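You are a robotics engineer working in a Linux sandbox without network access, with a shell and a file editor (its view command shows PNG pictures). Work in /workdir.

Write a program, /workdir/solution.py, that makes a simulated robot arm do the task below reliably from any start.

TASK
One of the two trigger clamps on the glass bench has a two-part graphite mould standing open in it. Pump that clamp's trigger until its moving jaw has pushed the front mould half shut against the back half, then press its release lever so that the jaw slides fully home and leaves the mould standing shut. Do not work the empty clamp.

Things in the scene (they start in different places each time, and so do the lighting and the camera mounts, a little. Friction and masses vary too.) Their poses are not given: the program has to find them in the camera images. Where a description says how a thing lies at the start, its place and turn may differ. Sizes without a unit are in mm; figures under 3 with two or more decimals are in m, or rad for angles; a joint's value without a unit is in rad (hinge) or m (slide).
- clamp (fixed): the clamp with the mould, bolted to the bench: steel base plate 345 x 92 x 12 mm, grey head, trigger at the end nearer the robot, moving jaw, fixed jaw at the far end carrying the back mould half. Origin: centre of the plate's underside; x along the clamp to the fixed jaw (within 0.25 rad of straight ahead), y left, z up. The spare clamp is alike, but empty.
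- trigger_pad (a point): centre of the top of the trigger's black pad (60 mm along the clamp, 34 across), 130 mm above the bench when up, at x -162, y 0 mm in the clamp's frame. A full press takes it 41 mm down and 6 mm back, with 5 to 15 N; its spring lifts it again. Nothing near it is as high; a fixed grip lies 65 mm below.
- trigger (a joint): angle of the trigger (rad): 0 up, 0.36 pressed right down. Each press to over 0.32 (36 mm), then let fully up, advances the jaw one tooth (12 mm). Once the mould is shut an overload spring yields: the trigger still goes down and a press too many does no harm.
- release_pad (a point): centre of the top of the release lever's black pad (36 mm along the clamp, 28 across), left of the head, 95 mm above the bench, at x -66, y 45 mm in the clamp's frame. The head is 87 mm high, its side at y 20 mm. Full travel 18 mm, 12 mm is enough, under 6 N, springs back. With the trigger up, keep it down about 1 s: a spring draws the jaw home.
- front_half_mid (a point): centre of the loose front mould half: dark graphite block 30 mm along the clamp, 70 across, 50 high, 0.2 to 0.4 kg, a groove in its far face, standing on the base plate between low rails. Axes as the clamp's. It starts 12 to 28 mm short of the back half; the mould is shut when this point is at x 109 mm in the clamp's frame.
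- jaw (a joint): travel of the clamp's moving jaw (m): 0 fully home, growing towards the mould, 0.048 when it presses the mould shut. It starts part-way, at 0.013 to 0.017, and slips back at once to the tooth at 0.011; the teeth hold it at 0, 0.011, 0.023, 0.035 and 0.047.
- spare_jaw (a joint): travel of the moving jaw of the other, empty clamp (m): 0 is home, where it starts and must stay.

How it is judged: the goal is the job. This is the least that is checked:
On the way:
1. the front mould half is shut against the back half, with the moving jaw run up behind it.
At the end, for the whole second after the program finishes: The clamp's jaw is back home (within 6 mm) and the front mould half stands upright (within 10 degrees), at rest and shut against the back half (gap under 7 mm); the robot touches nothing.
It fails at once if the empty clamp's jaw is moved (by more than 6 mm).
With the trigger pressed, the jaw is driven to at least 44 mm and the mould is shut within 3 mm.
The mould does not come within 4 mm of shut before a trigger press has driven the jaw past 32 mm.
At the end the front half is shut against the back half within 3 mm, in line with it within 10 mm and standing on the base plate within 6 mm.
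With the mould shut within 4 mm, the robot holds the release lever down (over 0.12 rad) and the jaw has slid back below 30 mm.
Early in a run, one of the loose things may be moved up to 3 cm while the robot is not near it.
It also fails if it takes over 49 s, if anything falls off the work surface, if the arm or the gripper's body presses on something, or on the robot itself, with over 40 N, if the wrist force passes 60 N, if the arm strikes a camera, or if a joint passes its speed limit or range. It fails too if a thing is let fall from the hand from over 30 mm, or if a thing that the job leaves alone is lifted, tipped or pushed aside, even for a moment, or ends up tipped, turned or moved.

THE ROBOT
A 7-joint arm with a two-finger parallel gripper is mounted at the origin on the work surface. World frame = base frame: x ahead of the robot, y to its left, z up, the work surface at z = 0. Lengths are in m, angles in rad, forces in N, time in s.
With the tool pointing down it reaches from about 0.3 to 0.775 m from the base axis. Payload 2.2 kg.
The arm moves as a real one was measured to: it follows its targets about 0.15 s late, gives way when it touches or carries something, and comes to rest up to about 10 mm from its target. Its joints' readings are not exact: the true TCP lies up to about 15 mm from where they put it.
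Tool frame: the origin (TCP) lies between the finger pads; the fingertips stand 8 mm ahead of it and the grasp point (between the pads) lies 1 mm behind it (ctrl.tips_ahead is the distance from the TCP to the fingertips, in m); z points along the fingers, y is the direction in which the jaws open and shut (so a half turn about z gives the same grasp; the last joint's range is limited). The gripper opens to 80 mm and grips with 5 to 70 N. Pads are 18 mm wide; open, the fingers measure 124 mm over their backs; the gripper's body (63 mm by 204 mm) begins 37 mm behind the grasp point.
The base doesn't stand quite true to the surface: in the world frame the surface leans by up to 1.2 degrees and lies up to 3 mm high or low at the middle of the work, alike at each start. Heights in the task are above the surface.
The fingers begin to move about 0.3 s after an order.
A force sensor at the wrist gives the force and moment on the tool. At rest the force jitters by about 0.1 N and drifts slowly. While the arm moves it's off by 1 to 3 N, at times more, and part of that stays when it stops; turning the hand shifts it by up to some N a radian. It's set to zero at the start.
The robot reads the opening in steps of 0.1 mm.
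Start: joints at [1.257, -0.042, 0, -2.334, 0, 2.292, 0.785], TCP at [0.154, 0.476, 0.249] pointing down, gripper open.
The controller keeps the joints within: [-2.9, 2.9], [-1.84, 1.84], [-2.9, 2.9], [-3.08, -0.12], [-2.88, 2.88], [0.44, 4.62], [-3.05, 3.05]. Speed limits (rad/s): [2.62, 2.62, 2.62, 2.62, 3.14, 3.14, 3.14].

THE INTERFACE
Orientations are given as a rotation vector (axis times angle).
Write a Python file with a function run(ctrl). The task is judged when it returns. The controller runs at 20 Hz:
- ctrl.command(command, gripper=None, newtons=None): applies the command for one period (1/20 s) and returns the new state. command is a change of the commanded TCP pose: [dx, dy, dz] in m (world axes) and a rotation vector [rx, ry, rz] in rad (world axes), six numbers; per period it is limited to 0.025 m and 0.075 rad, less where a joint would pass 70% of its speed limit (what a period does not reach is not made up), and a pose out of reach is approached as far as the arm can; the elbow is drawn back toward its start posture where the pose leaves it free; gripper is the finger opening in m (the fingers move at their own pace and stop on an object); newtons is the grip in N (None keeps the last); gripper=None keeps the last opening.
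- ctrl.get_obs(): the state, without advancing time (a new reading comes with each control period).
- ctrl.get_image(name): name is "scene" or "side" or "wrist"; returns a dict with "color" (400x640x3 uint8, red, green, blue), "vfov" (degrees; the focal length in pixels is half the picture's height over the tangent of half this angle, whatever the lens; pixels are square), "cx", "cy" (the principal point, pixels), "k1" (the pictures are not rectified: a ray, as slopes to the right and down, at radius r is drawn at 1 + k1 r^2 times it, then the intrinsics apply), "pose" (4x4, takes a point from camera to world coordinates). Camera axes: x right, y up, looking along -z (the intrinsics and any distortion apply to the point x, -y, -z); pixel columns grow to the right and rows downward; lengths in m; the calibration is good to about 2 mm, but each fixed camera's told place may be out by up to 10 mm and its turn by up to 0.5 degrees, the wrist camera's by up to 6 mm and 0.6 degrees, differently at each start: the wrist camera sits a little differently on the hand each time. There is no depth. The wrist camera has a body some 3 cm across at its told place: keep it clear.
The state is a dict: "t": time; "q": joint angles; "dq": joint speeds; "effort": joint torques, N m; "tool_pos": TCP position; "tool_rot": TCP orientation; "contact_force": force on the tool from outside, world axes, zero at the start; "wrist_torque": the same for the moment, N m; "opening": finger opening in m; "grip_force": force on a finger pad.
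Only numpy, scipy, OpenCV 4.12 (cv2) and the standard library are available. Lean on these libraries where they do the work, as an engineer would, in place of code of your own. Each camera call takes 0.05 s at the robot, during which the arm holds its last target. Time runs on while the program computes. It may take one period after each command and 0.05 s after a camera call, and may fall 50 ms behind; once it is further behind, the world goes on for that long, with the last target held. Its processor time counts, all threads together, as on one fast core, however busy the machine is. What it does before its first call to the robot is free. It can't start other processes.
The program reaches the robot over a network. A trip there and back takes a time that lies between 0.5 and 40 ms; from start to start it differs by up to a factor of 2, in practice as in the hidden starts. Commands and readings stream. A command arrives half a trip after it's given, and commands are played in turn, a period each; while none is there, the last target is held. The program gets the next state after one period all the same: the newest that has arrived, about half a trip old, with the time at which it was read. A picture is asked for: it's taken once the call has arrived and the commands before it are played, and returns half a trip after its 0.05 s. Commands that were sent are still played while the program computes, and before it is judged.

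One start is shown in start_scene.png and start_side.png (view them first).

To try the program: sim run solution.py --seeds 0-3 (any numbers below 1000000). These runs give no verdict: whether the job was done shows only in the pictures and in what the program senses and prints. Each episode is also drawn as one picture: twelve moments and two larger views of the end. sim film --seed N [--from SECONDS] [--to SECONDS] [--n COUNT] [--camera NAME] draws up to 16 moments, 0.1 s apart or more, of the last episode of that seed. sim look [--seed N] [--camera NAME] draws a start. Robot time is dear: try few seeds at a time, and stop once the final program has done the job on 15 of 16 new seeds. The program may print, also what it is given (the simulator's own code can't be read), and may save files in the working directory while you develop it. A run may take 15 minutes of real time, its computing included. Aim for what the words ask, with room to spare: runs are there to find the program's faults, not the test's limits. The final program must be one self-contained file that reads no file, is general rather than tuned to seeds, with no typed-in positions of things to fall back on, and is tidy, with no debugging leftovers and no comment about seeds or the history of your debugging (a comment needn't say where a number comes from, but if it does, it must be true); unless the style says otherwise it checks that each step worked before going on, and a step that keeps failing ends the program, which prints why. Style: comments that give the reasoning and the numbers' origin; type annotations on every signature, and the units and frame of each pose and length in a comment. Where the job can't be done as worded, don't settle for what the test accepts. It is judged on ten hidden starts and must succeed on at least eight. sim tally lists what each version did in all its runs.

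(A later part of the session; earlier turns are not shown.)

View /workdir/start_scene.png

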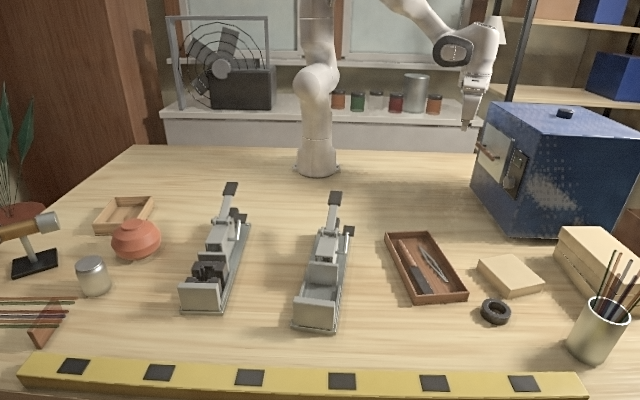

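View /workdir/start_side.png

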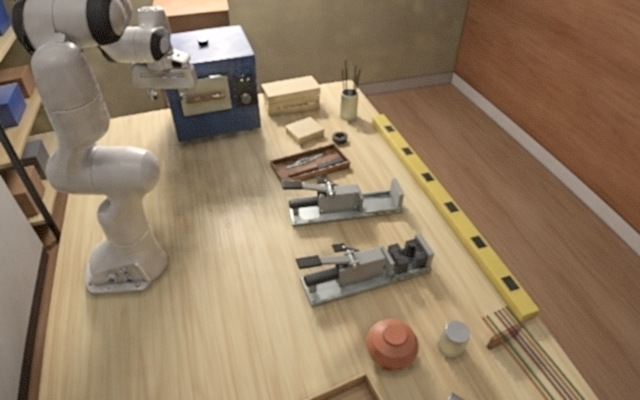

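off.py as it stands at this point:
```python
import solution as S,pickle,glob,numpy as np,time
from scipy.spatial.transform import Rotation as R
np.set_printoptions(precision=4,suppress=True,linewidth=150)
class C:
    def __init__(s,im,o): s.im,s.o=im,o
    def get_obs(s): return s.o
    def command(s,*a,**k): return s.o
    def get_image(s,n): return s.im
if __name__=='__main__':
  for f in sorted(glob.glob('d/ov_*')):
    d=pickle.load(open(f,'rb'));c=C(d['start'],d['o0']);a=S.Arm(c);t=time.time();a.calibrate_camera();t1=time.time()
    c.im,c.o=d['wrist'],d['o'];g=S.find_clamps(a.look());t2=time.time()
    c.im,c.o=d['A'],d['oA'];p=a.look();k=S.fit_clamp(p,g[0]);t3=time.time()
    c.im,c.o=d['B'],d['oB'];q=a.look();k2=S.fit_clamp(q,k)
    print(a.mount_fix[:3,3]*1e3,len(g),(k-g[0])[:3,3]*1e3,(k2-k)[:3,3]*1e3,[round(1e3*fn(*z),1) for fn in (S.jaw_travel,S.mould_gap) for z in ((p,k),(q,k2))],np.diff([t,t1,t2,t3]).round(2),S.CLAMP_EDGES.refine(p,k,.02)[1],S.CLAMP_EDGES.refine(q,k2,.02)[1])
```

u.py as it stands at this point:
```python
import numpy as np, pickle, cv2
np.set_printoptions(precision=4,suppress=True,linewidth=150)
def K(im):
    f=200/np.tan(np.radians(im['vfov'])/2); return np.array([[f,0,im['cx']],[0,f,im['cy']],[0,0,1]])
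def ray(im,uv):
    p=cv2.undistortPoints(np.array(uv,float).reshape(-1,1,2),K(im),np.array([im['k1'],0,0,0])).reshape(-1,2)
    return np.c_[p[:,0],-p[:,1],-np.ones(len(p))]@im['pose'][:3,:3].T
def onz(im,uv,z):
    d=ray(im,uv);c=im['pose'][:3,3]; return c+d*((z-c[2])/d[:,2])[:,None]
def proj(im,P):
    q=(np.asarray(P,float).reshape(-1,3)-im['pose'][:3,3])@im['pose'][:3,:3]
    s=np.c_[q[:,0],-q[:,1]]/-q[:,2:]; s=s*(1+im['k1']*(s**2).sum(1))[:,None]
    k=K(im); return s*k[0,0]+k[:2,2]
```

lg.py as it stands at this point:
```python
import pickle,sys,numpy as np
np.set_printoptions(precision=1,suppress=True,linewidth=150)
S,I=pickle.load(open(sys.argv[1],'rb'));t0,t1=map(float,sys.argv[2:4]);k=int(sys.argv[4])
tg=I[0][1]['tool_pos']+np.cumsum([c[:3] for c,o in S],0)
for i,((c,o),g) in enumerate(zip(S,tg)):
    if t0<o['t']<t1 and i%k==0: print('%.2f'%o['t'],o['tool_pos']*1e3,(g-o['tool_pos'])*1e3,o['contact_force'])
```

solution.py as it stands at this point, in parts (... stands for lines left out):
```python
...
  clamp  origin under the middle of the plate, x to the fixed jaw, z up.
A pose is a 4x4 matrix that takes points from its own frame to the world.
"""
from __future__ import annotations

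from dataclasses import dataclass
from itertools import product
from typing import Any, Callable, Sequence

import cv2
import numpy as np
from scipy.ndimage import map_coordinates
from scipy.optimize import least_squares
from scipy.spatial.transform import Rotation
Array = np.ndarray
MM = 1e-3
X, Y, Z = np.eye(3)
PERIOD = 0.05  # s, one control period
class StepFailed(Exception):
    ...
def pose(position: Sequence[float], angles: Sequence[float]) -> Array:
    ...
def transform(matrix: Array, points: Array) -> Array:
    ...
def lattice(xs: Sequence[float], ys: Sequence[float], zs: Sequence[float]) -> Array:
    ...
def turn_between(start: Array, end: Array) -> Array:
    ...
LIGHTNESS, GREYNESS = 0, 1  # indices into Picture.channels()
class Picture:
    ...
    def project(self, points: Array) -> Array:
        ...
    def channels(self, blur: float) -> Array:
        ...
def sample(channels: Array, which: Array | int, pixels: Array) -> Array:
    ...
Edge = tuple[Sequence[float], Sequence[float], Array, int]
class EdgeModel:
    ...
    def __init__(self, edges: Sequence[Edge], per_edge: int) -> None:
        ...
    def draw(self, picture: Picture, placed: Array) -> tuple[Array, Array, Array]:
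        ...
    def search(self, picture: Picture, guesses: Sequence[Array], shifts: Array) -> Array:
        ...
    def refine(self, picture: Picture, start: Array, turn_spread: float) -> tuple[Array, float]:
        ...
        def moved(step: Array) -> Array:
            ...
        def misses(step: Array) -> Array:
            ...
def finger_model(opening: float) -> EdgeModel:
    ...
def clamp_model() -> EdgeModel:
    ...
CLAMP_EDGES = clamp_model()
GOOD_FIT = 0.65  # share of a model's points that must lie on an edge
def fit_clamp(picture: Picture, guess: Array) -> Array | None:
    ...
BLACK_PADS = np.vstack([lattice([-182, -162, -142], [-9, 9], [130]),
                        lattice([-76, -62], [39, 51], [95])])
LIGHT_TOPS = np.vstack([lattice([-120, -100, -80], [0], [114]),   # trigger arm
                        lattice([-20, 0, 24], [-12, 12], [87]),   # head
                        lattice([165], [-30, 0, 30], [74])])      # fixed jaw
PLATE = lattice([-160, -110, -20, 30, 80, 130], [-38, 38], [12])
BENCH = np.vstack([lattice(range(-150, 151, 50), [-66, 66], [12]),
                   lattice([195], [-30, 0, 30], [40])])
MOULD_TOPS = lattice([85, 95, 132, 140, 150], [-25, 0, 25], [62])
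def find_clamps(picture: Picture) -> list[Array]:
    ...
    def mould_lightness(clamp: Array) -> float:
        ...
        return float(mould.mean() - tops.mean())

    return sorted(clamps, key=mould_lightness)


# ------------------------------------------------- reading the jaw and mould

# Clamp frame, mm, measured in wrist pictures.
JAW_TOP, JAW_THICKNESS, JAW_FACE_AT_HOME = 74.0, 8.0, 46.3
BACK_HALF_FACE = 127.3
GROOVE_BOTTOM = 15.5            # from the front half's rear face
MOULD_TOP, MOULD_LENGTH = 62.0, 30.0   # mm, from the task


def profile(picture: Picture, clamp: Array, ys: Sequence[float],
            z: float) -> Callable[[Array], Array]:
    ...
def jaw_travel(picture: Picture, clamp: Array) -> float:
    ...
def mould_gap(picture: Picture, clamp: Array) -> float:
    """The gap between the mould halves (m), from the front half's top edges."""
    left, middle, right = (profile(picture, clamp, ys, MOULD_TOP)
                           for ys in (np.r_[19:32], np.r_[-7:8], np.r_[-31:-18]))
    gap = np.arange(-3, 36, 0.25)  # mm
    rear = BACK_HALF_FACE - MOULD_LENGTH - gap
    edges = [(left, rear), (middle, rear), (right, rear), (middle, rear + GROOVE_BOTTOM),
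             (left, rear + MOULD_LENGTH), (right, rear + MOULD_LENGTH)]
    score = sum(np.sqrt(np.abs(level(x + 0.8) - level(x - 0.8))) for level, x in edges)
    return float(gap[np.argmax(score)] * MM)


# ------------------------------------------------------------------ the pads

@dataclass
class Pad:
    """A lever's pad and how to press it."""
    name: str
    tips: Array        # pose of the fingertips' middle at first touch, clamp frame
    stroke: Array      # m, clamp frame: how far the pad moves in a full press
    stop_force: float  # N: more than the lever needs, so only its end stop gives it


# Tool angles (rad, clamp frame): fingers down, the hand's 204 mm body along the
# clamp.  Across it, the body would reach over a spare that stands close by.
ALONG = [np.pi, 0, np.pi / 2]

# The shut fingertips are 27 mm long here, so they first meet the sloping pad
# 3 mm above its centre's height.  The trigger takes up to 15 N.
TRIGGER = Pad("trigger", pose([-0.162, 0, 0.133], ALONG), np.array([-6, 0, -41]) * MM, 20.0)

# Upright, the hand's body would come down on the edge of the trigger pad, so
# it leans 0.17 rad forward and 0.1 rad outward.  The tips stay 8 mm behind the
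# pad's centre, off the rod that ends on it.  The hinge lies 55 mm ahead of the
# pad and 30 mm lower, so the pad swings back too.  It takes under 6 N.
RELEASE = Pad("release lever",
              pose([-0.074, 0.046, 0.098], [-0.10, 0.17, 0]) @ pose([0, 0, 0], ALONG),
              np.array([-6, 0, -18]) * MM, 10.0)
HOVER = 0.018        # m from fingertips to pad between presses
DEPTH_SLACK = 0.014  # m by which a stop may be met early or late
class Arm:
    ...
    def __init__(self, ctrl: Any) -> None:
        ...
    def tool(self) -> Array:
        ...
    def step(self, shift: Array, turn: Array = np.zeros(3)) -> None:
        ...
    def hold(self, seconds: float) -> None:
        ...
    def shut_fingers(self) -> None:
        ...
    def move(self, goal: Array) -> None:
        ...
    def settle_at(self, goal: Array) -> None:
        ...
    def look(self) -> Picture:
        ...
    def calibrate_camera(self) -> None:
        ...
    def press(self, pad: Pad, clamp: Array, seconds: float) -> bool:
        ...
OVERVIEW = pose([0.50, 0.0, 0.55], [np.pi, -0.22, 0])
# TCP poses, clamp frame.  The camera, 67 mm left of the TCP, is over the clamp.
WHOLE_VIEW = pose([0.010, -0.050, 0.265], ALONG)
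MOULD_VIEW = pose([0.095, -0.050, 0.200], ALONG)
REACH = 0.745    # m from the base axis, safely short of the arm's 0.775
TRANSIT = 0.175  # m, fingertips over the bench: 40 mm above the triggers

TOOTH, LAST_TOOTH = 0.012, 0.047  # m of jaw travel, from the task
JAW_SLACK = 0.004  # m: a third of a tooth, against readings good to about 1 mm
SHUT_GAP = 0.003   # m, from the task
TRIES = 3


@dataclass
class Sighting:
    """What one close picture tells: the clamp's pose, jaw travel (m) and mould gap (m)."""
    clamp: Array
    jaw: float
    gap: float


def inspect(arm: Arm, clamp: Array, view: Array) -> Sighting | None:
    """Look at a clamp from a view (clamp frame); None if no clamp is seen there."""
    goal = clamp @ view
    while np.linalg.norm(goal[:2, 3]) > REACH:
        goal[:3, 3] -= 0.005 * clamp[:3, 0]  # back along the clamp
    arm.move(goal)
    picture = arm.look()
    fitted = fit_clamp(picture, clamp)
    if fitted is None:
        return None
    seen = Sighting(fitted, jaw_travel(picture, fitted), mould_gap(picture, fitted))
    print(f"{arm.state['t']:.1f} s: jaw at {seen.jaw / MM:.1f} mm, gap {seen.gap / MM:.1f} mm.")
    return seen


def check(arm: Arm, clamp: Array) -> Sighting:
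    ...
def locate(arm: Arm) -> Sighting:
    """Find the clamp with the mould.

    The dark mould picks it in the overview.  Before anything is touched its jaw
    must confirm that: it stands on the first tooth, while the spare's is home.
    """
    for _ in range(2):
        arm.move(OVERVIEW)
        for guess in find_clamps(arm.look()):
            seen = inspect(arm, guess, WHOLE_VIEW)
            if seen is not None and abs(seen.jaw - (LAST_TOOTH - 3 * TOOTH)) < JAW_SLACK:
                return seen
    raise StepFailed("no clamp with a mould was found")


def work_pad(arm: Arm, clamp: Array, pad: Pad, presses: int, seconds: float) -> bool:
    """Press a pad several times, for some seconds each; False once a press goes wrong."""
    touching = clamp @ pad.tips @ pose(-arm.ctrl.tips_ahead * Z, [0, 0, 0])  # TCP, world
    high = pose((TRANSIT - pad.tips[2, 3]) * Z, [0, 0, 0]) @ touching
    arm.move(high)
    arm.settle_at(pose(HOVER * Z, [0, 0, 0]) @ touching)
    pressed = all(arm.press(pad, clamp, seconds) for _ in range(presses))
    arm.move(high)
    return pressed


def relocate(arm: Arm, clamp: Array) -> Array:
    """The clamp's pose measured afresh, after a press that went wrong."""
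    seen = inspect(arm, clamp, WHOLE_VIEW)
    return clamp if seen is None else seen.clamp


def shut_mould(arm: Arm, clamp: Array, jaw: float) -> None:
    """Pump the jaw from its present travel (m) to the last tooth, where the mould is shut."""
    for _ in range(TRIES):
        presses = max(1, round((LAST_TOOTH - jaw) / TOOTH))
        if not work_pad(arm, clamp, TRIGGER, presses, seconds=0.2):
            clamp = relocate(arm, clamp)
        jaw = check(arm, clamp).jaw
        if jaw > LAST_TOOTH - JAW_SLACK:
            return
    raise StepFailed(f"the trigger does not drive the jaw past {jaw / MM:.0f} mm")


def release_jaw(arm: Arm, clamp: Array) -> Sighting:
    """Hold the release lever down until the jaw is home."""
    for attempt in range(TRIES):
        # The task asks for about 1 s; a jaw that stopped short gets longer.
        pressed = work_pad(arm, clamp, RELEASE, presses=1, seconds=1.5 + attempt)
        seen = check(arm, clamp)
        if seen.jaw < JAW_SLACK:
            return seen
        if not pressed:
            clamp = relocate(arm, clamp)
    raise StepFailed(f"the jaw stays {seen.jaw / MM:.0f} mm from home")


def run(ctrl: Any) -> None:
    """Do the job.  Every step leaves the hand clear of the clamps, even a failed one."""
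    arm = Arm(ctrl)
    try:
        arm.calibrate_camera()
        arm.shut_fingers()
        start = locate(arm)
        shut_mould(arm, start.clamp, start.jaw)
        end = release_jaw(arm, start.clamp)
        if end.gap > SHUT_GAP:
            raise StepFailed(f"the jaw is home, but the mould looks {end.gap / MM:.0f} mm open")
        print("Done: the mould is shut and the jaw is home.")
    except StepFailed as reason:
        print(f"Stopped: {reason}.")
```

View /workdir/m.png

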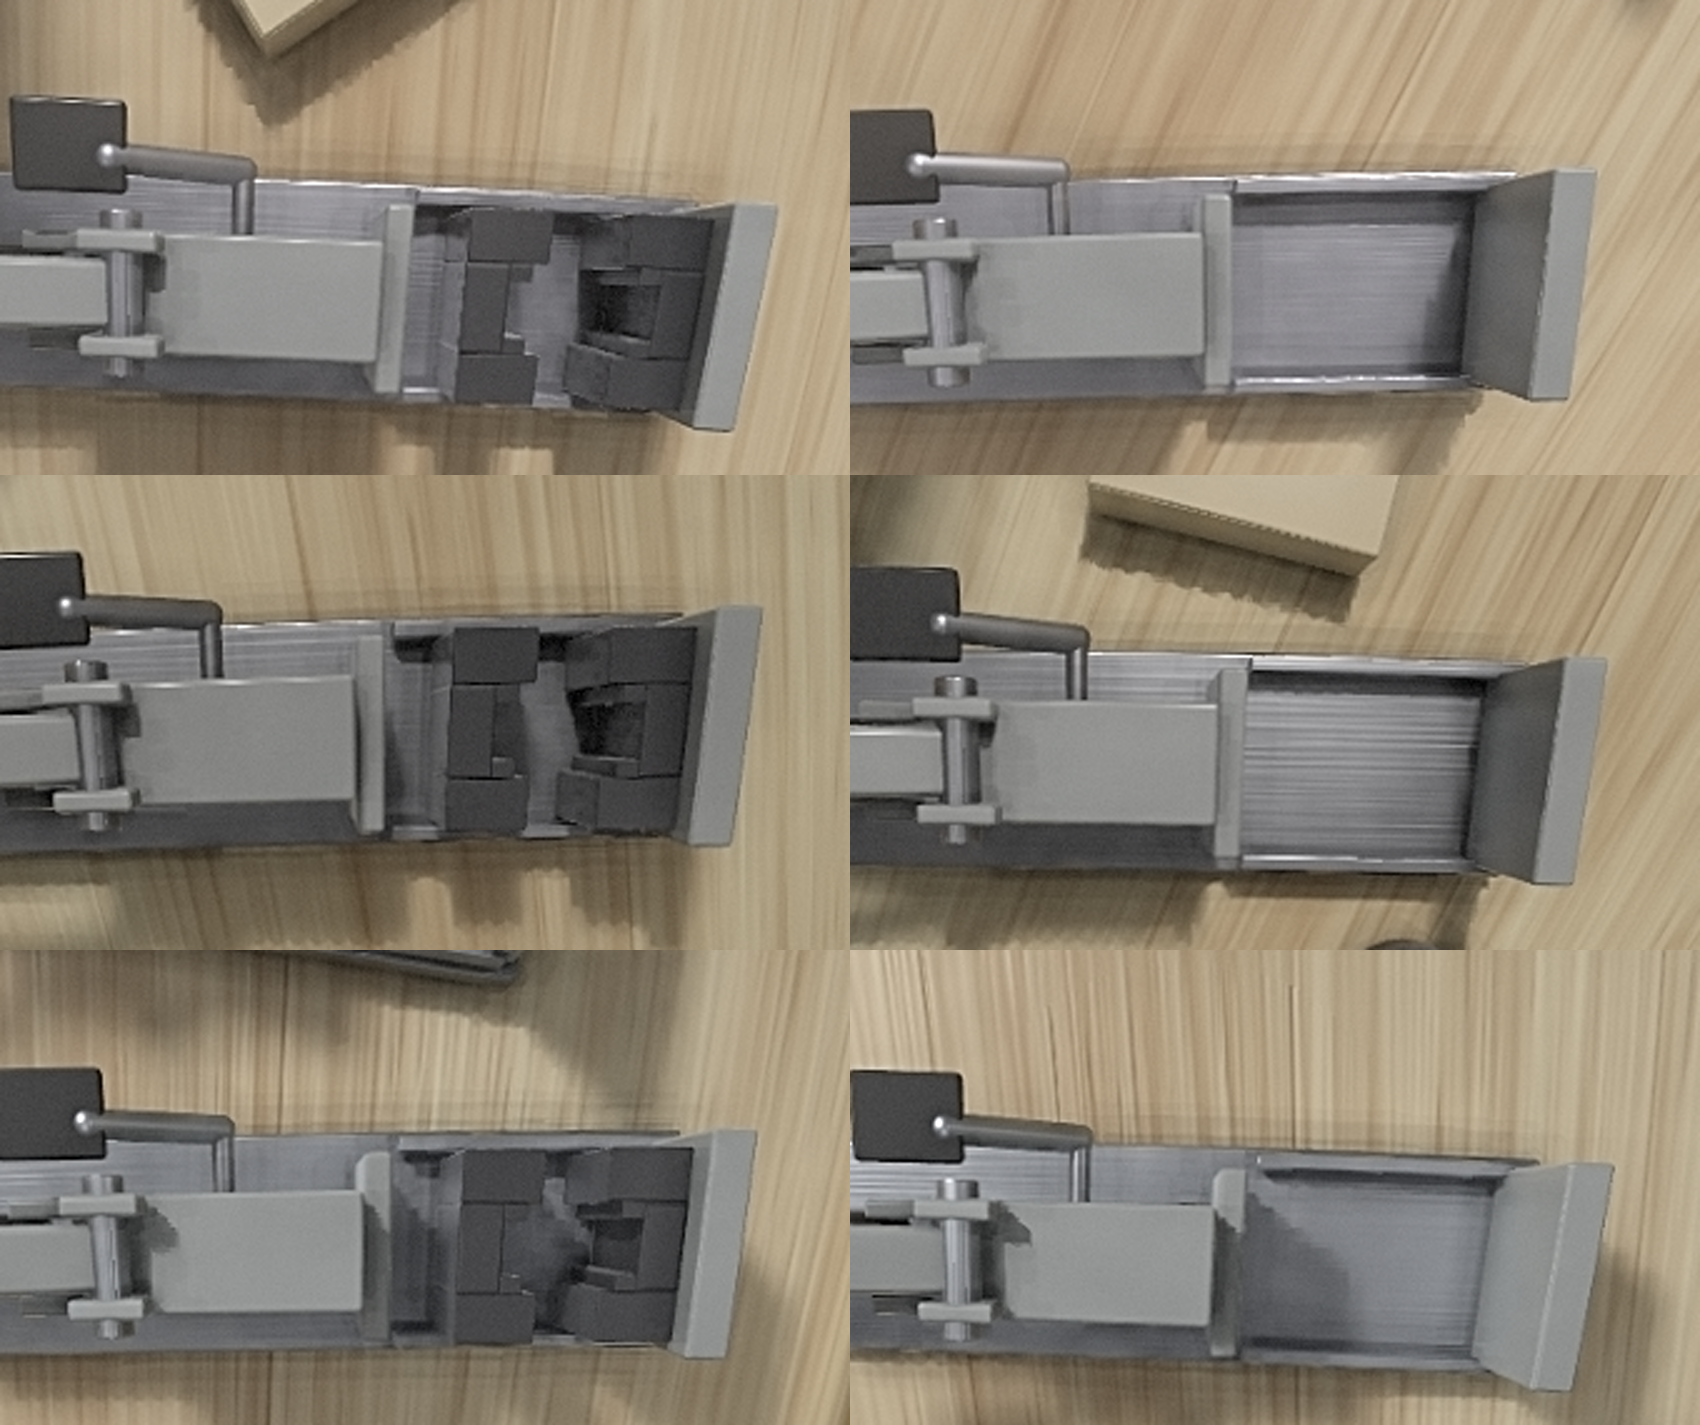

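```bash
cd /workdir; sim film --seed 21 --from 0 --to 4.5 --n 4 --camera side; python3 -c "
import cv2,glob,os
f=max(glob.glob('pics/part*'),key=os.path.getmtime);cv2.imwrite('m.png',cv2.resize(cv2.imread(f),None,fx=1.6,fy=1.6,interpolation=cv2.INTER_CUBIC))"
```

View /workdir/m.png

```text
picture: /workdir/pics/part_2_21.png
```

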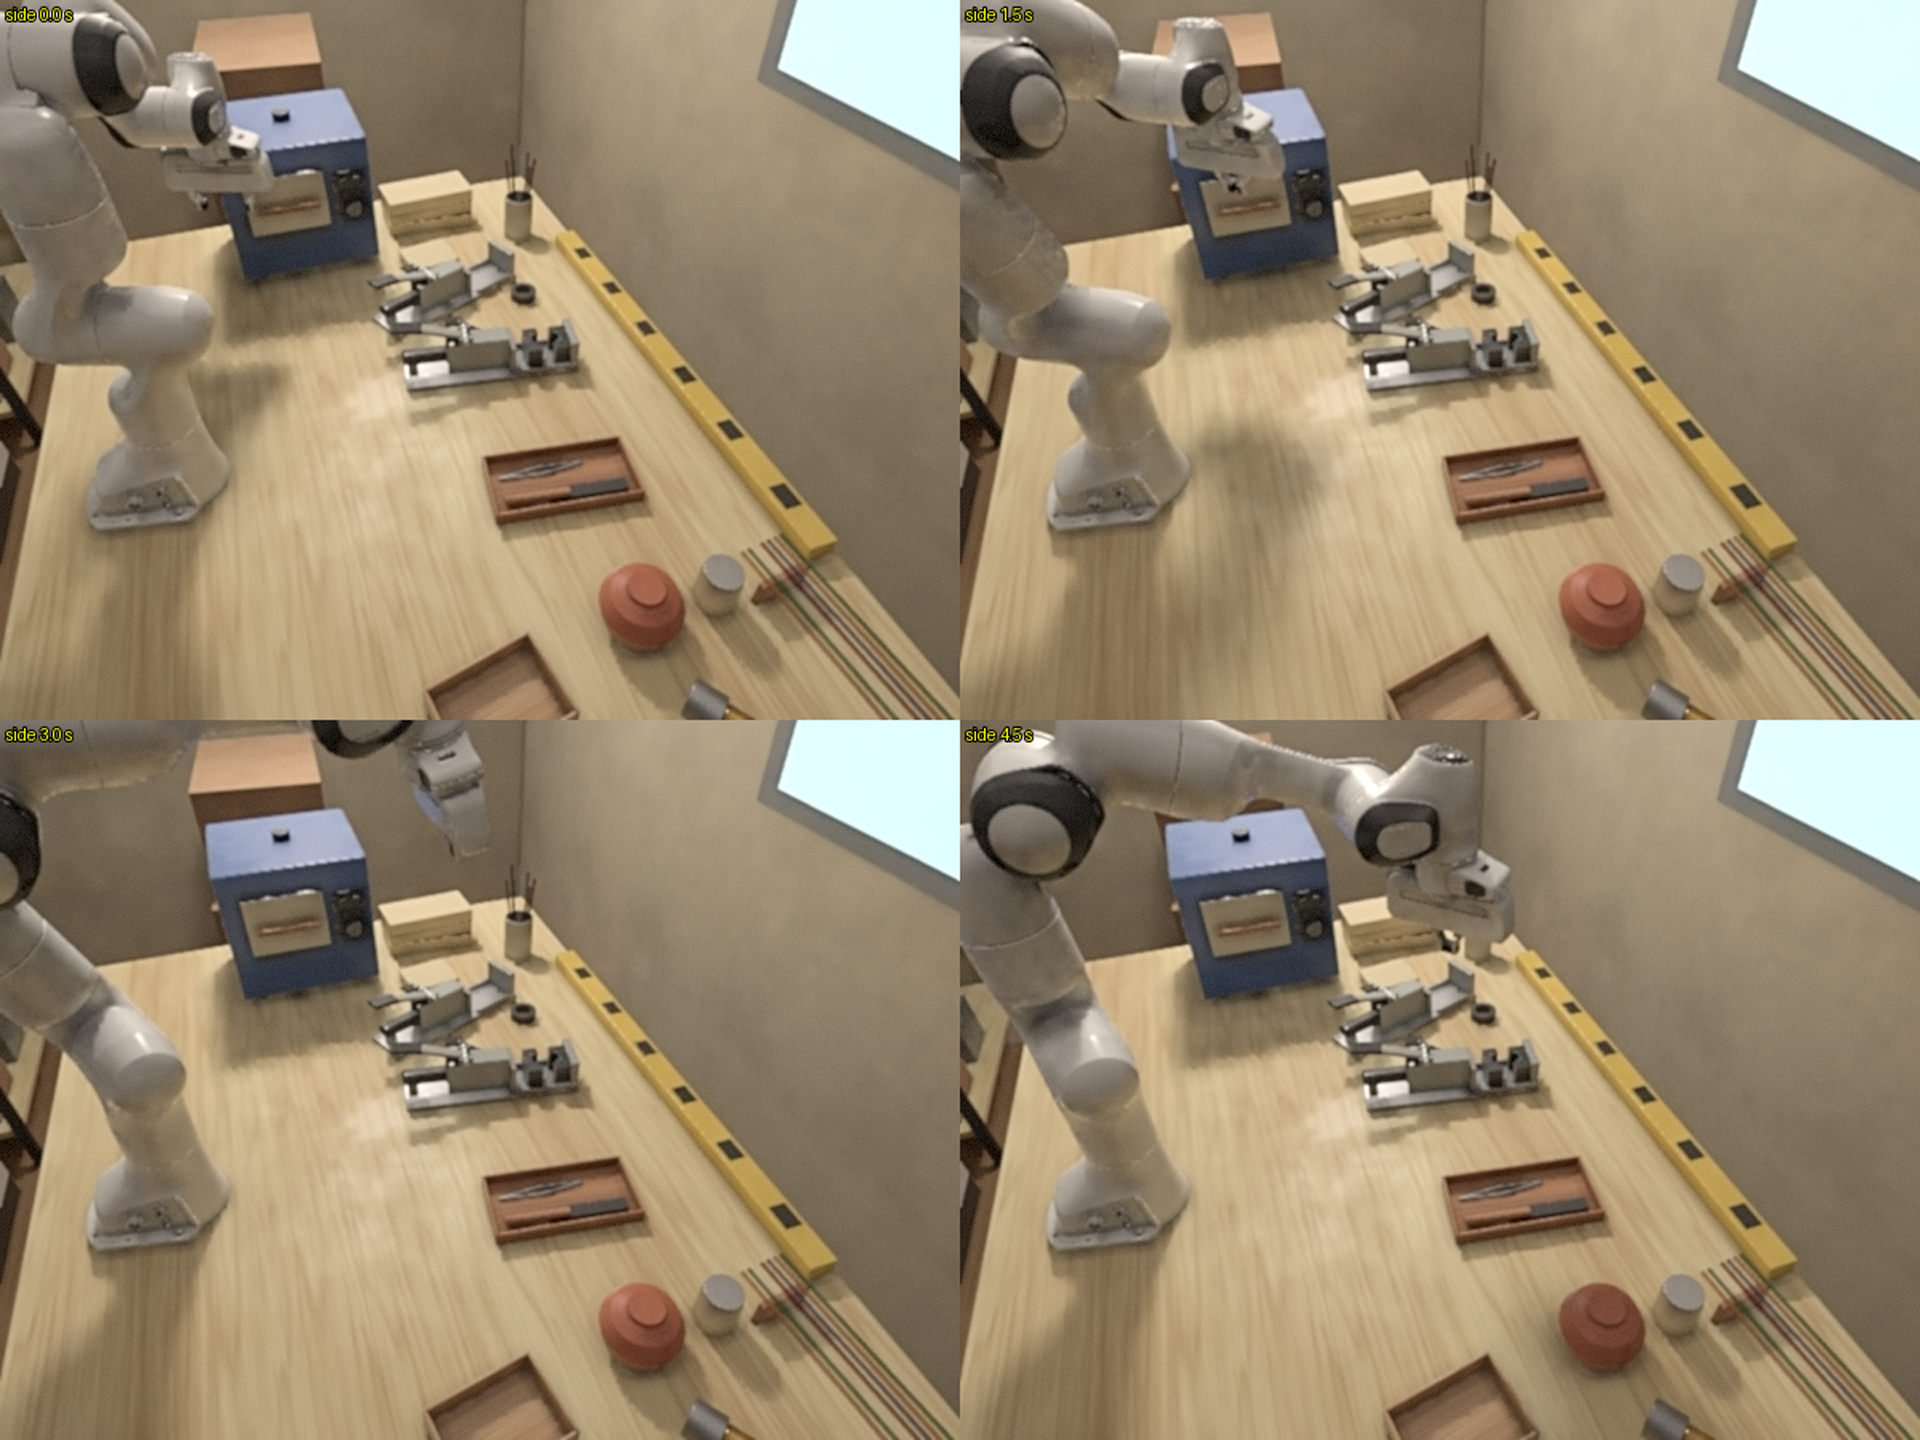

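```bash
cd /workdir; cat > coll.py <<'E'
from off import *
import os
V=pickle.load(open('d/views.pkl','rb')) if os.path.exists('d/views.pkl') else {}
for f in sorted(glob.glob('d/ov_*')):
    if f in V: continue
    d=pickle.load(open(f,'rb'));c=C(d['start'],d['o0']);a=S.Arm(c);a.calibrate_camera()
    c.im,c.o=d['wrist'],d['o'];g=S.find_clamps(a.look())[0];V[f]=[]
    for k in 'AB':
        c.im,c.o=d[k],d['o'+k];p=a.look();g=S.fit_clamp(p,g);V[f].append((p.data,p.camera,g))
for f in sorted(glob.glob('d/run_*')):
    if f in V: continue
    _,I=pickle.load(open(f,'rb'));c=C(*I[0]);a=S.Arm(c);a.calibrate_camera();V[f]=[]
    for c.im,c.o in I[1:]:
        p=a.look()
        if c.o['tool_pos'][2]>.5: G=S.find_clamps(p);continue
        g=min(G,key=lambda g:abs((np.linalg.inv(g)@p.camera)[1,3]));V[f].append((p.data,p.camera,S.fit_clamp(p,g)))
pickle.dump(V,open('d/views.pkl','wb'))
E
cat > ev.py <<'E'
from off import *
from solution import *
V=pickle.load(open('d/views.pkl','rb'))
def marg(x,s): i=s.argmax();return '%5.1f s%.2f m%.2f'%(x[i],s[i],s[i]-s[abs(x-x[i])>4].max())
for f,vs in V.items():
  for data,cam,k in vs:
    p=Picture(data,cam);travel=np.arange(-4,56,.25);face=46.3+travel
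    level = profile(p,k,np.r_[-30:-23, 24:31],74)
    top=np.min([level(face-d) for d in np.arange(1,7.1)],axis=0);s1=2*top-(level(face+1.2)+level(face-9.2))/2
    ch=p.channels(.6);head=np.median(sample(ch,0,p.project(transform(k,LIGHT_TOPS))))
    left,middle,right=(profile(p,k,ys,62) for ys in (np.r_[19:32], np.r_[-7:8], np.r_[-31:-18]))
    gap=np.arange(-3,36,.25);rear=97.3-gap
    sc=sum(np.sqrt(np.abs(l(x+.8)-l(x-.8))) for l,x in [(left, rear), (middle, rear), (right, rear), (middle, rear + 15.5),(left, rear + 30), (right, rear + 30)])
    r=rear[sc.argmax()];fr=np.median([l(r+np.arange(3,27)) for l in (left,right)])-head;bk=np.median([l(np.arange(130,154)) for l in (left,right)])-head
    print(f[-9:-4],'cam %4.0f'%((np.linalg.inv(k)@cam)[0,3]*1e3),'jaw',marg(travel,s1),'| gap',marg(gap,sc),'| %.2f %.2f'%(fr,bk),'fit %.2f'%CLAMP_EDGES.refine(p,k,.02)[1])
E
python3 coll.py; python3 ev.py
```

```text
18298 cam   16 jaw  11.0 s5.81 m1.24 | gap  13.5 s3.17 m0.91 | -0.63 -0.64 fit 0.99
18298 cam  119 jaw  11.0 s5.36 m0.58 | gap  14.2 s2.82 m0.18 | -0.70 -0.65 fit 0.98
61068 cam   11 jaw  11.2 s5.61 m0.75 | gap  16.5 s2.10 m0.30 | -0.64 -0.59 fit 0.96
61068 cam  111 jaw  12.2 s5.43 m0.30 | gap  16.0 s3.21 m0.98 | -0.59 -0.65 fit 0.95
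67067 cam   17 jaw  11.0 s5.52 m0.69 | gap  17.2 s2.35 m0.82 | -0.62 -0.64 fit 1.00
67067 cam  120 jaw  11.5 s5.59 m0.68 | gap  17.8 s2.33 m0.25 | -0.61 -0.66 fit 0.88
70580 cam   18 jaw  11.0 s5.68 m0.94 | gap  22.5 s2.92 m1.09 | -0.71 -0.67 fit 1.00
70580 cam  119 jaw  11.8 s5.55 m0.82 | gap  22.8 s3.37 m0.78 | -0.65 -0.73 fit 0.92
76233 cam   18 jaw  11.2 s5.75 m1.03 | gap  24.0 s2.54 m0.95 | -0.68 -0.68 fit 0.98
76233 cam  119 jaw  11.5 s5.60 m0.75 | gap  25.0 s2.59 m0.87 | -0.63 -0.66 fit 0.96
88384 cam   14 jaw  11.5 s5.58 m1.02 | gap  12.8 s2.53 m0.74 | -0.55 -0.59 fit 0.97
88384 cam  115 jaw  11.5 s5.31 m0.59 | gap  13.5 s2.46 m0.58 | -0.58 -0.60 fit 0.93
92604 cam   11 jaw  10.8 s5.55 m0.76 | gap  16.8 s1.98 m0.21 | -0.65 -0.66 fit 0.99
92604 cam  112 jaw  11.5 s5.64 m0.97 | gap  17.0 s2.90 m0.90 | -0.63 -0.67 fit 0.91
94906 cam   16 jaw  10.8 s5.63 m0.78 | gap  26.8 s2.37 m0.16 | -0.66 -0.71 fit 0.90
94906 cam  118 jaw  11.8 s5.61 m0.85 | gap  26.5 s3.88 m1.62 | -0.63 -0.68 fit 0.89
10645 cam   23 jaw   0.5 s5.15 m0.58 | gap  26.0 s2.80 m1.22 | -0.71 -0.73 fit 0.97
10645 cam   11 jaw   0.2 s5.35 m0.77 | gap  -2.2 s0.98 m0.18 | -0.39 -0.65 fit 0.98
10645 cam   23 jaw   0.2 s5.16 m0.83 | gap  26.0 s2.69 m1.08 | -0.71 -0.72 fit 0.98
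10645 cam    7 jaw   0.0 s5.37 m0.78 | gap  -3.0 s0.95 m0.09 | -0.41 -0.63 fit 0.97
30778 cam   18 jaw  11.0 s5.57 m0.77 | gap  22.0 s2.12 m0.48 | -0.64 -0.62 fit 1.00
30778 cam   92 jaw  47.8 s5.59 m0.70 | gap   1.5 s4.18 m1.58 | -0.68 -0.69 fit 0.84
30778 cam   91 jaw   1.0 s5.06 m0.17 | gap   0.2 s3.48 m1.56 | -0.65 -0.69 fit 0.90
77694 cam   16 jaw  11.0 s5.84 m1.25 | gap  13.2 s2.99 m0.62 | -0.65 -0.66 fit 1.00
77694 cam   91 jaw  47.8 s5.76 m0.93 | gap   1.8 s4.24 m1.26 | -0.73 -0.69 fit 0.80
77694 cam   88 jaw  -0.2 s5.30 m0.46 | gap   0.2 s2.61 m1.12 | -0.69 -0.70 fit 0.83
86674 cam   11 jaw   0.2 s5.38 m0.73 | gap  27.5 s2.24 m0.73 | -0.66 -0.73 fit 0.98
86674 cam   15 jaw   0.2 s5.33 m0.58 | gap   5.5 s0.89 m0.03 | -0.34 -0.62 fit 1.00
86674 cam   16 jaw   0.2 s5.31 m0.68 | gap  27.2 s2.27 m0.62 | -0.65 -0.72 fit 0.99
86674 cam    8 jaw   0.5 s5.36 m0.62 | gap   0.5 s0.90 m0.07 | -0.41 -0.59 fit 1.00
97026 cam   17 jaw  -0.5 s4.91 m0.44 | gap  24.2 s2.36 m0.88 | -0.70 -0.67 fit 1.00
97026 cam   23 jaw  -0.8 s4.94 m0.24 | gap   3.8 s0.76 m0.02 | -0.22 -0.13 fit 0.99
97026 cam   18 jaw  -0.5 s4.87 m0.35 | gap  24.2 s2.35 m0.86 | -0.70 -0.66 fit 1.00
97026 cam   27 jaw   0.0 s4.79 m0.12 | gap   1.5 s0.73 m0.04 | -0.23 -0.14 fit 0.98
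```

```bash
cd /workdir; cat > ev2.py <<'E'
from off import *
from solution import *
V=pickle.load(open('d/views.pkl','rb'))
T=np.array([0,11,23,35,47]);travel=T[:,None]+np.arange(-1.5,1.6,.25);face=46.5+travel;O=[]
def marg(s): s=s.max(1);j=np.argsort(-s);return '%2d (%2d) m%.2f'%(T[j[0]],T[j[1]],s[j[0]]-s[j[1]])
for f,vs in V.items():
  for data,cam,k in vs:
    p=Picture(data,cam)
    level = profile(p,k,np.r_[-30:-23, 24:31],74)
    band=np.array([level(face-d) for d in np.arange(1,7.1)]);top=band.min(0);s1=2*top-(level(face+1.2)+level(face-9.2))/2
    head=np.median(sample(p.channels(.6),0,p.project(transform(k,LIGHT_TOPS))))
    st=lambda l,x:np.sqrt(np.abs(l(x+1)-l(x-1)))
    s2=st(level,face)+st(level,face-8)-2*np.abs(band-head).max(0)
    s3=st(level,face)+st(level,face-8)+2*np.minimum(top,head)-2*np.ptp(band,axis=0)
    L=[profile(p,k,ys,74) for ys in (np.r_[-30:-23],np.r_[24:31])]
    s4=sum(st(l,face)+st(l,face-8)+2*np.minimum(np.min([l(face-d) for d in np.arange(1.5,7)],0),head) for l in L)/2
    print(f[-9:-4],'cam %4.0f'%((np.linalg.inv(k)@cam)[0,3]*1e3),*[marg(s)+' |' for s in (s1,s2,s3,s4)])
E
python3 ev2.py;python3 -c "
from u import *
S,I=pickle.load(open('d/run_30778.pkl','rb'))
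cv2.imwrite('m.png',np.vstack([cv2.resize(i['color'][:230,:,::-1],None,fx=2,fy=2,interpolation=cv2.INTER_CUBIC) for i,o in I[-2:]]))"
```

View /workdir/m.png

```text
18298 cam   16 11 (47) m1.39 | 11 ( 0) m2.02 | 11 ( 0) m2.55 | 11 ( 0) m2.09 |
18298 cam  119 11 (47) m0.79 | 11 (23) m1.49 | 11 ( 0) m1.61 | 11 (23) m1.31 |
61068 cam   11 11 ( 0) m0.91 | 11 ( 0) m1.36 | 11 ( 0) m1.51 | 11 ( 0) m1.36 |
61068 cam  111 11 ( 0) m0.30 | 11 ( 0) m0.83 | 11 ( 0) m0.72 | 11 ( 0) m0.95 |
67067 cam   17 11 (47) m1.05 | 11 ( 0) m1.34 | 11 ( 0) m1.79 | 11 ( 0) m1.44 |
67067 cam  120 11 ( 0) m0.67 | 11 ( 0) m1.38 | 11 ( 0) m1.44 | 11 ( 0) m1.45 |
70580 cam   18 11 (35) m1.31 | 11 ( 0) m1.69 | 11 ( 0) m2.19 | 11 ( 0) m1.77 |
70580 cam  119 11 ( 0) m0.82 | 11 (23) m1.75 | 11 ( 0) m1.78 | 11 ( 0) m1.77 |
76233 cam   18 11 ( 0) m1.07 | 11 ( 0) m1.57 | 11 ( 0) m1.69 | 11 ( 0) m1.49 |
76233 cam  119 11 ( 0) m0.75 | 11 (23) m1.44 | 11 (23) m1.50 | 11 (23) m1.47 |
88384 cam   14 11 ( 0) m1.02 | 11 ( 0) m1.56 | 11 ( 0) m1.77 | 11 ( 0) m1.70 |
88384 cam  115 11 ( 0) m0.64 | 11 (23) m1.10 | 11 ( 0) m1.40 | 11 (23) m1.09 |
92604 cam   11 11 (47) m1.09 | 11 ( 0) m1.57 | 11 ( 0) m2.01 | 11 ( 0) m1.65 |
92604 cam  112 11 ( 0) m0.97 | 11 ( 0) m1.94 | 11 ( 0) m1.97 | 11 ( 0) m1.88 |
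94906 cam   16 11 (23) m0.80 | 11 (23) m1.37 | 11 (23) m1.65 | 11 (23) m1.31 |
94906 cam  118 11 ( 0) m0.85 | 11 ( 0) m1.60 | 11 ( 0) m1.68 | 11 ( 0) m1.66 |
10645 cam   23  0 (23) m0.91 |  0 (23) m1.75 |  0 (23) m1.92 |  0 (23) m1.93 |
10645 cam   11  0 (23) m0.77 |  0 (11) m1.51 |  0 (11) m1.52 |  0 (11) m1.53 |
10645 cam   23  0 (23) m0.86 |  0 (23) m1.70 |  0 (23) m1.86 |  0 (23) m1.90 |
10645 cam    7  0 (23) m0.78 |  0 (11) m1.52 |  0 (11) m1.51 |  0 (11) m1.53 |
30778 cam   18 11 ( 0) m1.11 | 11 ( 0) m1.34 | 11 ( 0) m1.75 | 11 ( 0) m1.41 |
30778 cam   92 47 (11) m0.71 | 47 (11) m1.41 | 47 (11) m1.44 | 47 (11) m1.42 |
30778 cam   91  0 (35) m0.22 |  0 (11) m0.76 |  0 (35) m0.37 |  0 (11) m0.72 |
77694 cam   16 11 (47) m1.44 | 11 ( 0) m2.13 | 11 (47) m2.70 | 11 ( 0) m2.25 |
77694 cam   91 47 (11) m0.93 | 47 (11) m1.52 | 47 (11) m1.59 | 47 (11) m1.58 |
77694 cam   88  0 (11) m0.61 |  0 (11) m0.98 |  0 (11) m1.19 |  0 (11) m1.02 |
86674 cam   11  0 (23) m0.90 |  0 (11) m1.52 |  0 (11) m1.62 |  0 (11) m1.53 |
86674 cam   15  0 (35) m0.58 |  0 (11) m1.20 |  0 (11) m1.23 |  0 (11) m1.25 |
86674 cam   16  0 (23) m0.81 |  0 (11) m1.34 |  0 (11) m1.48 |  0 (11) m1.35 |
86674 cam    8  0 (23) m0.62 |  0 (11) m1.29 |  0 (11) m1.30 |  0 (11) m1.30 |
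97026 cam   17  0 (23) m0.56 |  0 (23) m0.86 |  0 (35) m1.29 |  0 (23) m0.84 |
97026 cam   23  0 (47) m0.36 |  0 (47) m0.71 |  0 (47) m0.83 |  0 (47) m0.90 |
97026 cam   18  0 (23) m0.50 |  0 (23) m0.79 |  0 (35) m1.23 |  0 (23) m0.68 |
97026 cam   27  0 (47) m0.25 |  0 (47) m0.86 |  0 (47) m0.88 |  0 (47) m0.85 |
```

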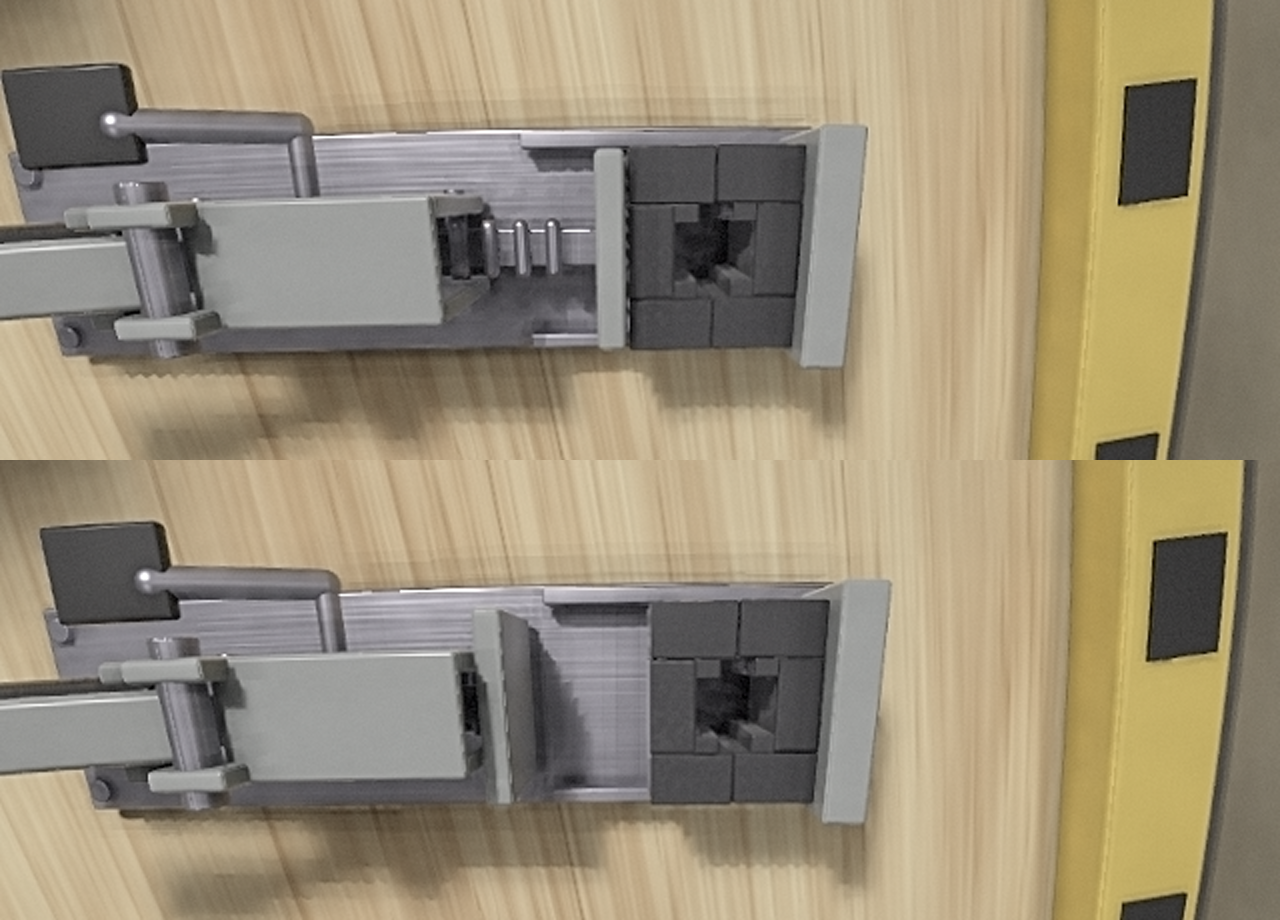

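```bash
cd /workdir; python3 lg.py d/run_30778.pkl 22.3 25.2 2;python3 lg.py d/run_30778.pkl 14.2 17.3 2; python3 - <<'E'
s=open('solution.py').read()
i=s.index('# Clamp frame, mm, measured in wrist');j=s.index('# ------------------------------------------------------------------ the pads')
s=s[:i]+'''# From the task: the jaw's travel at each tooth, the mould's top and a half's length.
TEETH = np.array([0.0, 11.0, 23.0, 35.0, 47.0])  # mm
LAST_TOOTH = len(TEETH) - 1
MOULD_TOP, HALF_LENGTH = 62.0, 30.0              # mm
# Clamp frame, mm, measured in wrist pictures.
JAW_TOP, JAW_THICKNESS, JAW_FACE_AT_HOME = 74.0, 8.0, 46.5
BACK_HALF_FACE = 127.3
GROOVE_BOTTOM = 15.5  # from the front half's rear face


class Strip:
    """Lightness along the clamp, relative to its light grey paint.

    It is averaged over the places ys at the height z.  All lengths are in mm
    in the clamp's frame.
    """

    def __init__(self, picture: Picture, clamp: Array, ys: Array, z: float) -> None:
        channels = picture.channels(blur=0.6)
        self.xs = np.arange(20, 175, 0.25)
        values, paint = (sample(channels, LIGHTNESS, picture.project(transform(clamp, points)))
                         for points in (lattice(self.xs, ys, [z]), LIGHT_TOPS))
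        self.values = values.reshape(len(self.xs), -1).mean(1) - np.median(paint)

    def level(self, x: Array) -> Array:
        return np.interp(x, self.xs, self.values)

    def edge(self, x: Array) -> Array:
        """Strength of a step either way; the root lets many faint edges outvote one bright."""
        return np.sqrt(np.abs(self.level(x + 0.9) - self.level(x - 0.9)))


def read_jaw(picture: Picture, clamp: Array) -> int:
    """The tooth the jaw stands on (0 is home): where its top shows as a band of paint."""
    # Beside the head, which has the same colour as the jaw.
    strip = Strip(picture, clamp, np.r_[-30:-23, 24:31], JAW_TOP)
    face = JAW_FACE_AT_HOME + TEETH[:, None] + np.arange(-1.5, 1.6, 0.25)
    band = strip.level(face[..., None] - np.arange(1, JAW_THICKNESS))
    score = strip.edge(face) + strip.edge(face - JAW_THICKNESS) - 2 * np.abs(band).max(-1)
    return int(score.max(1).argmax())


def read_mould(picture: Picture, clamp: Array) -> float | None:
    """The gap between the mould's halves (m), or None if the clamp is empty."""
    left, middle, right = (Strip(picture, clamp, ys, MOULD_TOP)
                           for ys in (np.r_[19:32], np.r_[-7:8], np.r_[-31:-18]))
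    gaps = np.arange(-3, 45, 0.25)  # mm
    rear = BACK_HALF_FACE - HALF_LENGTH - gaps
    # The front half's top: its rear edge, the groove, and a cheek to either side.
    score = middle.edge(rear) + middle.edge(rear + GROOVE_BOTTOM)
    for cheek in (left, right):
        score += cheek.edge(rear) + cheek.edge(rear + HALF_LENGTH)
    best = score.argmax()
    top = rear[best] + np.arange(3, HALF_LENGTH - 3)
    darkness = -np.median([left.level(top), right.level(top)])
    # This sum was seen near 4 or above for a mould, and near 2 for the bare plate.
    return float(gaps[best] * MM) if score[best] + 3 * darkness > 3.0 else None


'''+s[j:]
i=s.index('TOOTH, LAST_TOOTH = 0.012');j=s.index('def inspect(')
s=s[:i]+'''SHUT_GAP = 0.003   # m, from the task
TIME_LIMIT = 49.0  # s, from the task
TRIES = 3


@dataclass
class Sighting:
    """What one close picture tells."""
    clamp: Array       # pose, world frame
    tooth: int         # of the jaw, 0 being home
    gap: float | None  # m between the mould's halves; None without a mould


'''+s[j:]
s=s.replace('''    seen = Sighting(fitted, jaw_travel(picture, fitted), mould_gap(picture, fitted))
    print(f"{arm.state['t']:.1f} s: jaw at {seen.jaw / MM:.1f} mm, gap {seen.gap / MM:.1f} mm.")
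''','''    seen = Sighting(fitted, read_jaw(picture, fitted), read_mould(picture, fitted))
    mould = "no mould" if seen.gap is None else f"mould gap {seen.gap / MM:.1f} mm"
    print(f"{arm.state['t']:.1f} s: jaw at {TEETH[seen.tooth]:.0f} mm, {mould}.")
''')
s=s.replace('''    """Find the clamp with the mould.

    The dark mould picks it in the overview.  Before anything is touched its jaw
    must confirm that: it stands on the first tooth, while the spare's is home.
    """''','''    """Pick the clamp with the mould from afar, and confirm it from close by.

    The jaw cannot tell the two apart: it may start home in both.
    """''')
s=s.replace("abs(seen.jaw - (LAST_TOOTH - 3 * TOOTH)) < JAW_SLACK","seen.gap is not None")
s=s.replace('''    touching = clamp @''','''    # A press takes about 3 s, and getting there and checking afterwards 5 s.
    if arm.state["t"] + presses * (3.0 + seconds) + 5.0 > TIME_LIMIT:
        raise StepFailed(f"no time is left to work the {pad.name}")
    touching = clamp @''')
i=s.index('def shut_mould');j=s.index('def release_jaw')
s=s[:i]+'''def shut_mould(arm: Arm, clamp: Array, tooth: int) -> None:
    """Pump the jaw from its present tooth to the last, which leaves the mould no gap."""
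    for _ in range(TRIES):
        if not work_pad(arm, clamp, TRIGGER, max(1, LAST_TOOTH - tooth), seconds=0.2):
            clamp = relocate(arm, clamp)
        tooth = check(arm, clamp).tooth
        if tooth == LAST_TOOTH:
            return
    raise StepFailed(f"the trigger does not drive the jaw past {TEETH[tooth]:.0f} mm")


'''+s[j:]
s=s.replace("seen.jaw < JAW_SLACK","seen.tooth == 0").replace("{seen.jaw / MM:.0f} mm from home","{TEETH[seen.tooth]:.0f} mm from home").replace("start.jaw","start.tooth")
s=s.replace('''        if end.gap > SHUT_GAP:
            raise StepFailed(f"the jaw is home, but the mould looks {end.gap / MM:.0f} mm open")''','''        if end.gap is None or end.gap > SHUT_GAP:
            raise StepFailed("the jaw is home, but the mould is not seen standing shut")''')
s=s.replace("Any, Callable, Sequence","Any, Sequence")
s=s.replace("* MM, 20.0)","* MM, 22.0)").replace("* MM, 10.0)","* MM, 14.0)")
s=s.replace("# N: more than the lever needs, so only its end stop gives it","# N: above the lever's need plus friction and sensor error")
open('solution.py','w').write(s)
E
cat > ev3.py <<'E'
from off import *
from solution import *
V=pickle.load(open('d/views.pkl','rb'))
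for f,vs in V.items(): print(f,[(read_jaw(Picture(d,c),k),read_mould(Picture(d,c),k)) for d,c,k in vs])
E
python3 ev3.py
```

```text
22.34 [548.7 278.5 121.9] [ 5.1 -1.7  0.6] [ 0.2  0.3 -0.2]
22.44 [549.5 278.  122.4] [ 4.5 -1.4 -2.4] [ 0.1  0.2 -0.2]
22.54 [549.8 277.7 122.4] [ 4.2 -1.  -7.5] [-0.4  0.1  0. ]
22.64 [549.4 277.5 121.1] [  4.6  -0.8 -11.1] [-0.5  0.3  0.4]
22.74 [548.9 277.2 116.9] [  5.1  -0.5 -11.9] [-0.4  0.3  0.4]
22.84 [548.6 277.1 111.1] [  4.7  -0.3 -11.1] [-5.1  1.4  5.1]
22.94 [546.9 277.3 107.9] [  4.8  -0.4 -13. ] [-4.3  2.   5.2]
23.04 [546.2 277.4 104.9] [  4.6  -0.4 -13.4] [-3.6  1.   5. ]
23.14 [544.6 277.5  99.8] [ 5.7 -0.5 -9.9] [-4.1  0.9  3. ]
23.24 [543.4 277.8  95.8] [ 6.4 -0.7 -7.5] [-3.9  1.3  3. ]
23.34 [543.  277.9  94. ] [ 6.3 -0.7 -7.3] [-4.7  1.5  6. ]
23.44 [543.  277.9  93.9] [ 5.9 -0.7 -8.9] [-4.5  1.1  6.4]
23.54 [542.9 277.9  93.8] [  5.4  -0.6 -10.4] [-4.7  1.3  7.2]
23.64 [542.9 277.9  93.7] [  5.   -0.6 -11.8] [-5.   1.1  9.1]
23.74 [542.8 277.9  93.5] [  4.8  -0.6 -12.5] [-4.9  0.7 10.5]
23.84 [542.8 278.   93.5] [  4.8  -0.7 -12.4] [-5.   0.5 11.7]
23.94 [542.8 278.   93.4] [  4.8  -0.7 -12.4] [-5.1  0.5 11.5]
24.04 [542.8 278.   93.5] [  4.8  -0.7 -12.4] [-5.1  0.4 11.8]
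24.14 [542.8 278.   93.5] [  4.8  -0.7 -12.4] [-5.1  0.6 11.6]
24.24 [542.8 278.   93.4] [  4.8  -0.7 -12.4] [-4.9  0.5 11.5]
24.34 [542.8 278.   93.4] [  4.8  -0.7 -12.4] [-5.1  0.4 11.5]
24.44 [542.8 278.   93.5] [  4.8  -0.7 -12.4] [-5.2  0.4 11.4]
24.54 [542.8 278.   93.5] [  4.8  -0.7 -12.4] [-5.1  0.4 11.7]
24.64 [542.8 278.   93.5] [  4.8  -0.7 -12.4] [-5.1  0.3 11.6]
24.74 [542.8 278.   93.5] [  4.8  -0.7 -12.4] [-5.2  0.5 11.7]
24.84 [542.8 278.   93.5] [  4.8  -0.7 -12.4] [-5.2  0.6 11.6]
24.94 [542.8 278.   93.5] [  4.8  -0.7 -12.4] [-5.1  0.4 11.6]
25.04 [542.8 278.   93.5] [  4.8  -0.7 -12.4] [-5.   0.4 11.5]
25.14 [542.8 278.   93.5] [  4.8  -0.7 -12.4] [-5.1  0.4 11.4]
14.28 [452.7 247.8 111.7] [ 6.1 -1.3 27.2] [-4.7 -1.9 -0.2]
14.38 [458.1 249.3 124.9] [ 1.5 -2.9 23.8] [-1.4 -2.  -0.2]
14.47 [462.3 250.  139.5] [-2.4 -3.6 13. ] [ 1.5  0.7 -0.8]
14.57 [463.4 250.  149.2] [-3.5 -3.6  3.3] [-0.3  0.7  1.1]
14.68 [462.9 249.6 151.7] [-2.9 -3.2  0.8] [-0.4  0.2  0.9]
14.78 [462.2 249.3 151.3] [-2.3 -2.8  1.2] [-0.3  0.1 -0.1]
14.88 [462.1 249.2 151.2] [-2.2 -2.8 -3.7] [ 0.2 -0.1 -0. ]
14.97 [461.2 248.7 150.4] [-1.3 -2.3 -7.9] [ 0.1 -0.5 -0. ]
15.07 [459.3 247.7 147.5] [  0.6  -1.2 -10. ] [-0.1  0.1  0.6]
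15.18 [457.6 246.7 143.1] [  2.3  -0.3 -10.6] [-0.1  1.6  1.1]
15.28 [456.5 246.3 139. ] [  2.9   0.1 -11.5] [-0.8  1.5  1.4]
15.38 [455.6 246.4 134.7] [  3.2   0.1 -12.3] [-1.8  1.6  2.3]
15.47 [454.8 246.5 129.7] [  3.4  -0.1 -12.3] [-2.3  1.   2.3]
15.57 [454.1 246.6 126. ] [  3.5  -0.2 -13.6] [-3.9  0.6  7.9]
15.68 [453.8 246.7 124.2] [  3.3  -0.2 -16.8] [-3.9  0.7  8.3]
15.78 [453.3 246.8 121.4] [  3.2  -0.3 -19. ] [-3.4  0.6  9.6]
15.88 [452.7 246.9 117.2] [  3.3  -0.4 -18.1] [-2.9  0.5  9.8]
15.97 [452.4 247.  112.3] [  3.5  -0.6 -14.8] [-3.4  1.4  8.5]
16.07 [452.2 247.1 108.3] [  3.5  -0.6 -12.5] [-4.2 -0.2 12.3]
16.18 [452.2 247.1 107.6] [  3.3  -0.7 -13.4] [-4.8 -0.7 12.8]
16.27 [452.2 247.1 107.6] [  3.1  -0.7 -15. ] [-4.6 -0.7 12.9]
16.38 [452.1 247.1 107.5] [  3.   -0.7 -16.5] [-3.9 -0.3 12.8]
16.48 [452.1 247.1 107.1] [  2.9  -0.6 -17.7] [-3.3 -0.5 13. ]
16.57 [452.1 247.1 106.1] [  2.7  -0.7 -18.3] [-3.4 -0.5 13.3]
16.68 [452.1 247.2 104.8] [  2.5  -0.7 -18.6] [-6.7 -2.4 21.4]
16.77 [452.1 247.2 104.8] [  2.5  -0.7 -18.6] [-6.4 -2.2 20.9]
16.88 [452.1 247.2 104.8] [  2.5  -0.7 -18.6] [-6.3 -2.5 20.8]
16.98 [452.1 247.2 104.8] [  2.8  -0.7 -14.9] [-6.6 -2.4 20.8]
17.07 [452.1 247.2 104.9] [ 3.5 -0.7 -5.5] [-6.3 -2.4 18.8]
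17.18 [452.3 247.3 105.4] [ 4.4 -0.9  6.9] [-7.3 -2.4 12.6]
17.27 [452.6 247.4 108.4] [ 5.2 -1.  18. ] [-10.8  -4.2  10.9]
d/ov_18298.pkl [(1, 0.01325), (1, 0.01425)]
d/ov_61068.pkl [(1, 0.03775), (1, 0.01625)]
d/ov_67067.pkl [(1, 0.03775), (1, 0.043000000000000003)]
d/ov_70580.pkl [(1, 0.03775), (1, 0.02275)]
d/ov_76233.pkl [(1, 0.02375), (1, 0.04225)]
d/ov_88384.pkl [(1, 0.0375), (1, 0.0135)]
d/ov_92604.pkl [(1, 0.03775), (1, 0.017)]
d/ov_94906.pkl [(1, 0.038), (1, 0.042)]
d/run_10645.pkl [(0, 0.026000000000000002), (0, None), (0, 0.026000000000000002), (0, None)]
d/run_30778.pkl [(1, 0.03775), (4, 0.00175), (0, 0.00025)]
d/run_77694.pkl [(1, 0.03825), (4, 0.00175), (0, 0.00025)]
d/run_86674.pkl [(0, 0.0275), (0, None), (0, 0.02725), (0, None)]
d/run_97026.pkl [(0, 0.02425), (0, None), (0, 0.02425), (0, None)]
```

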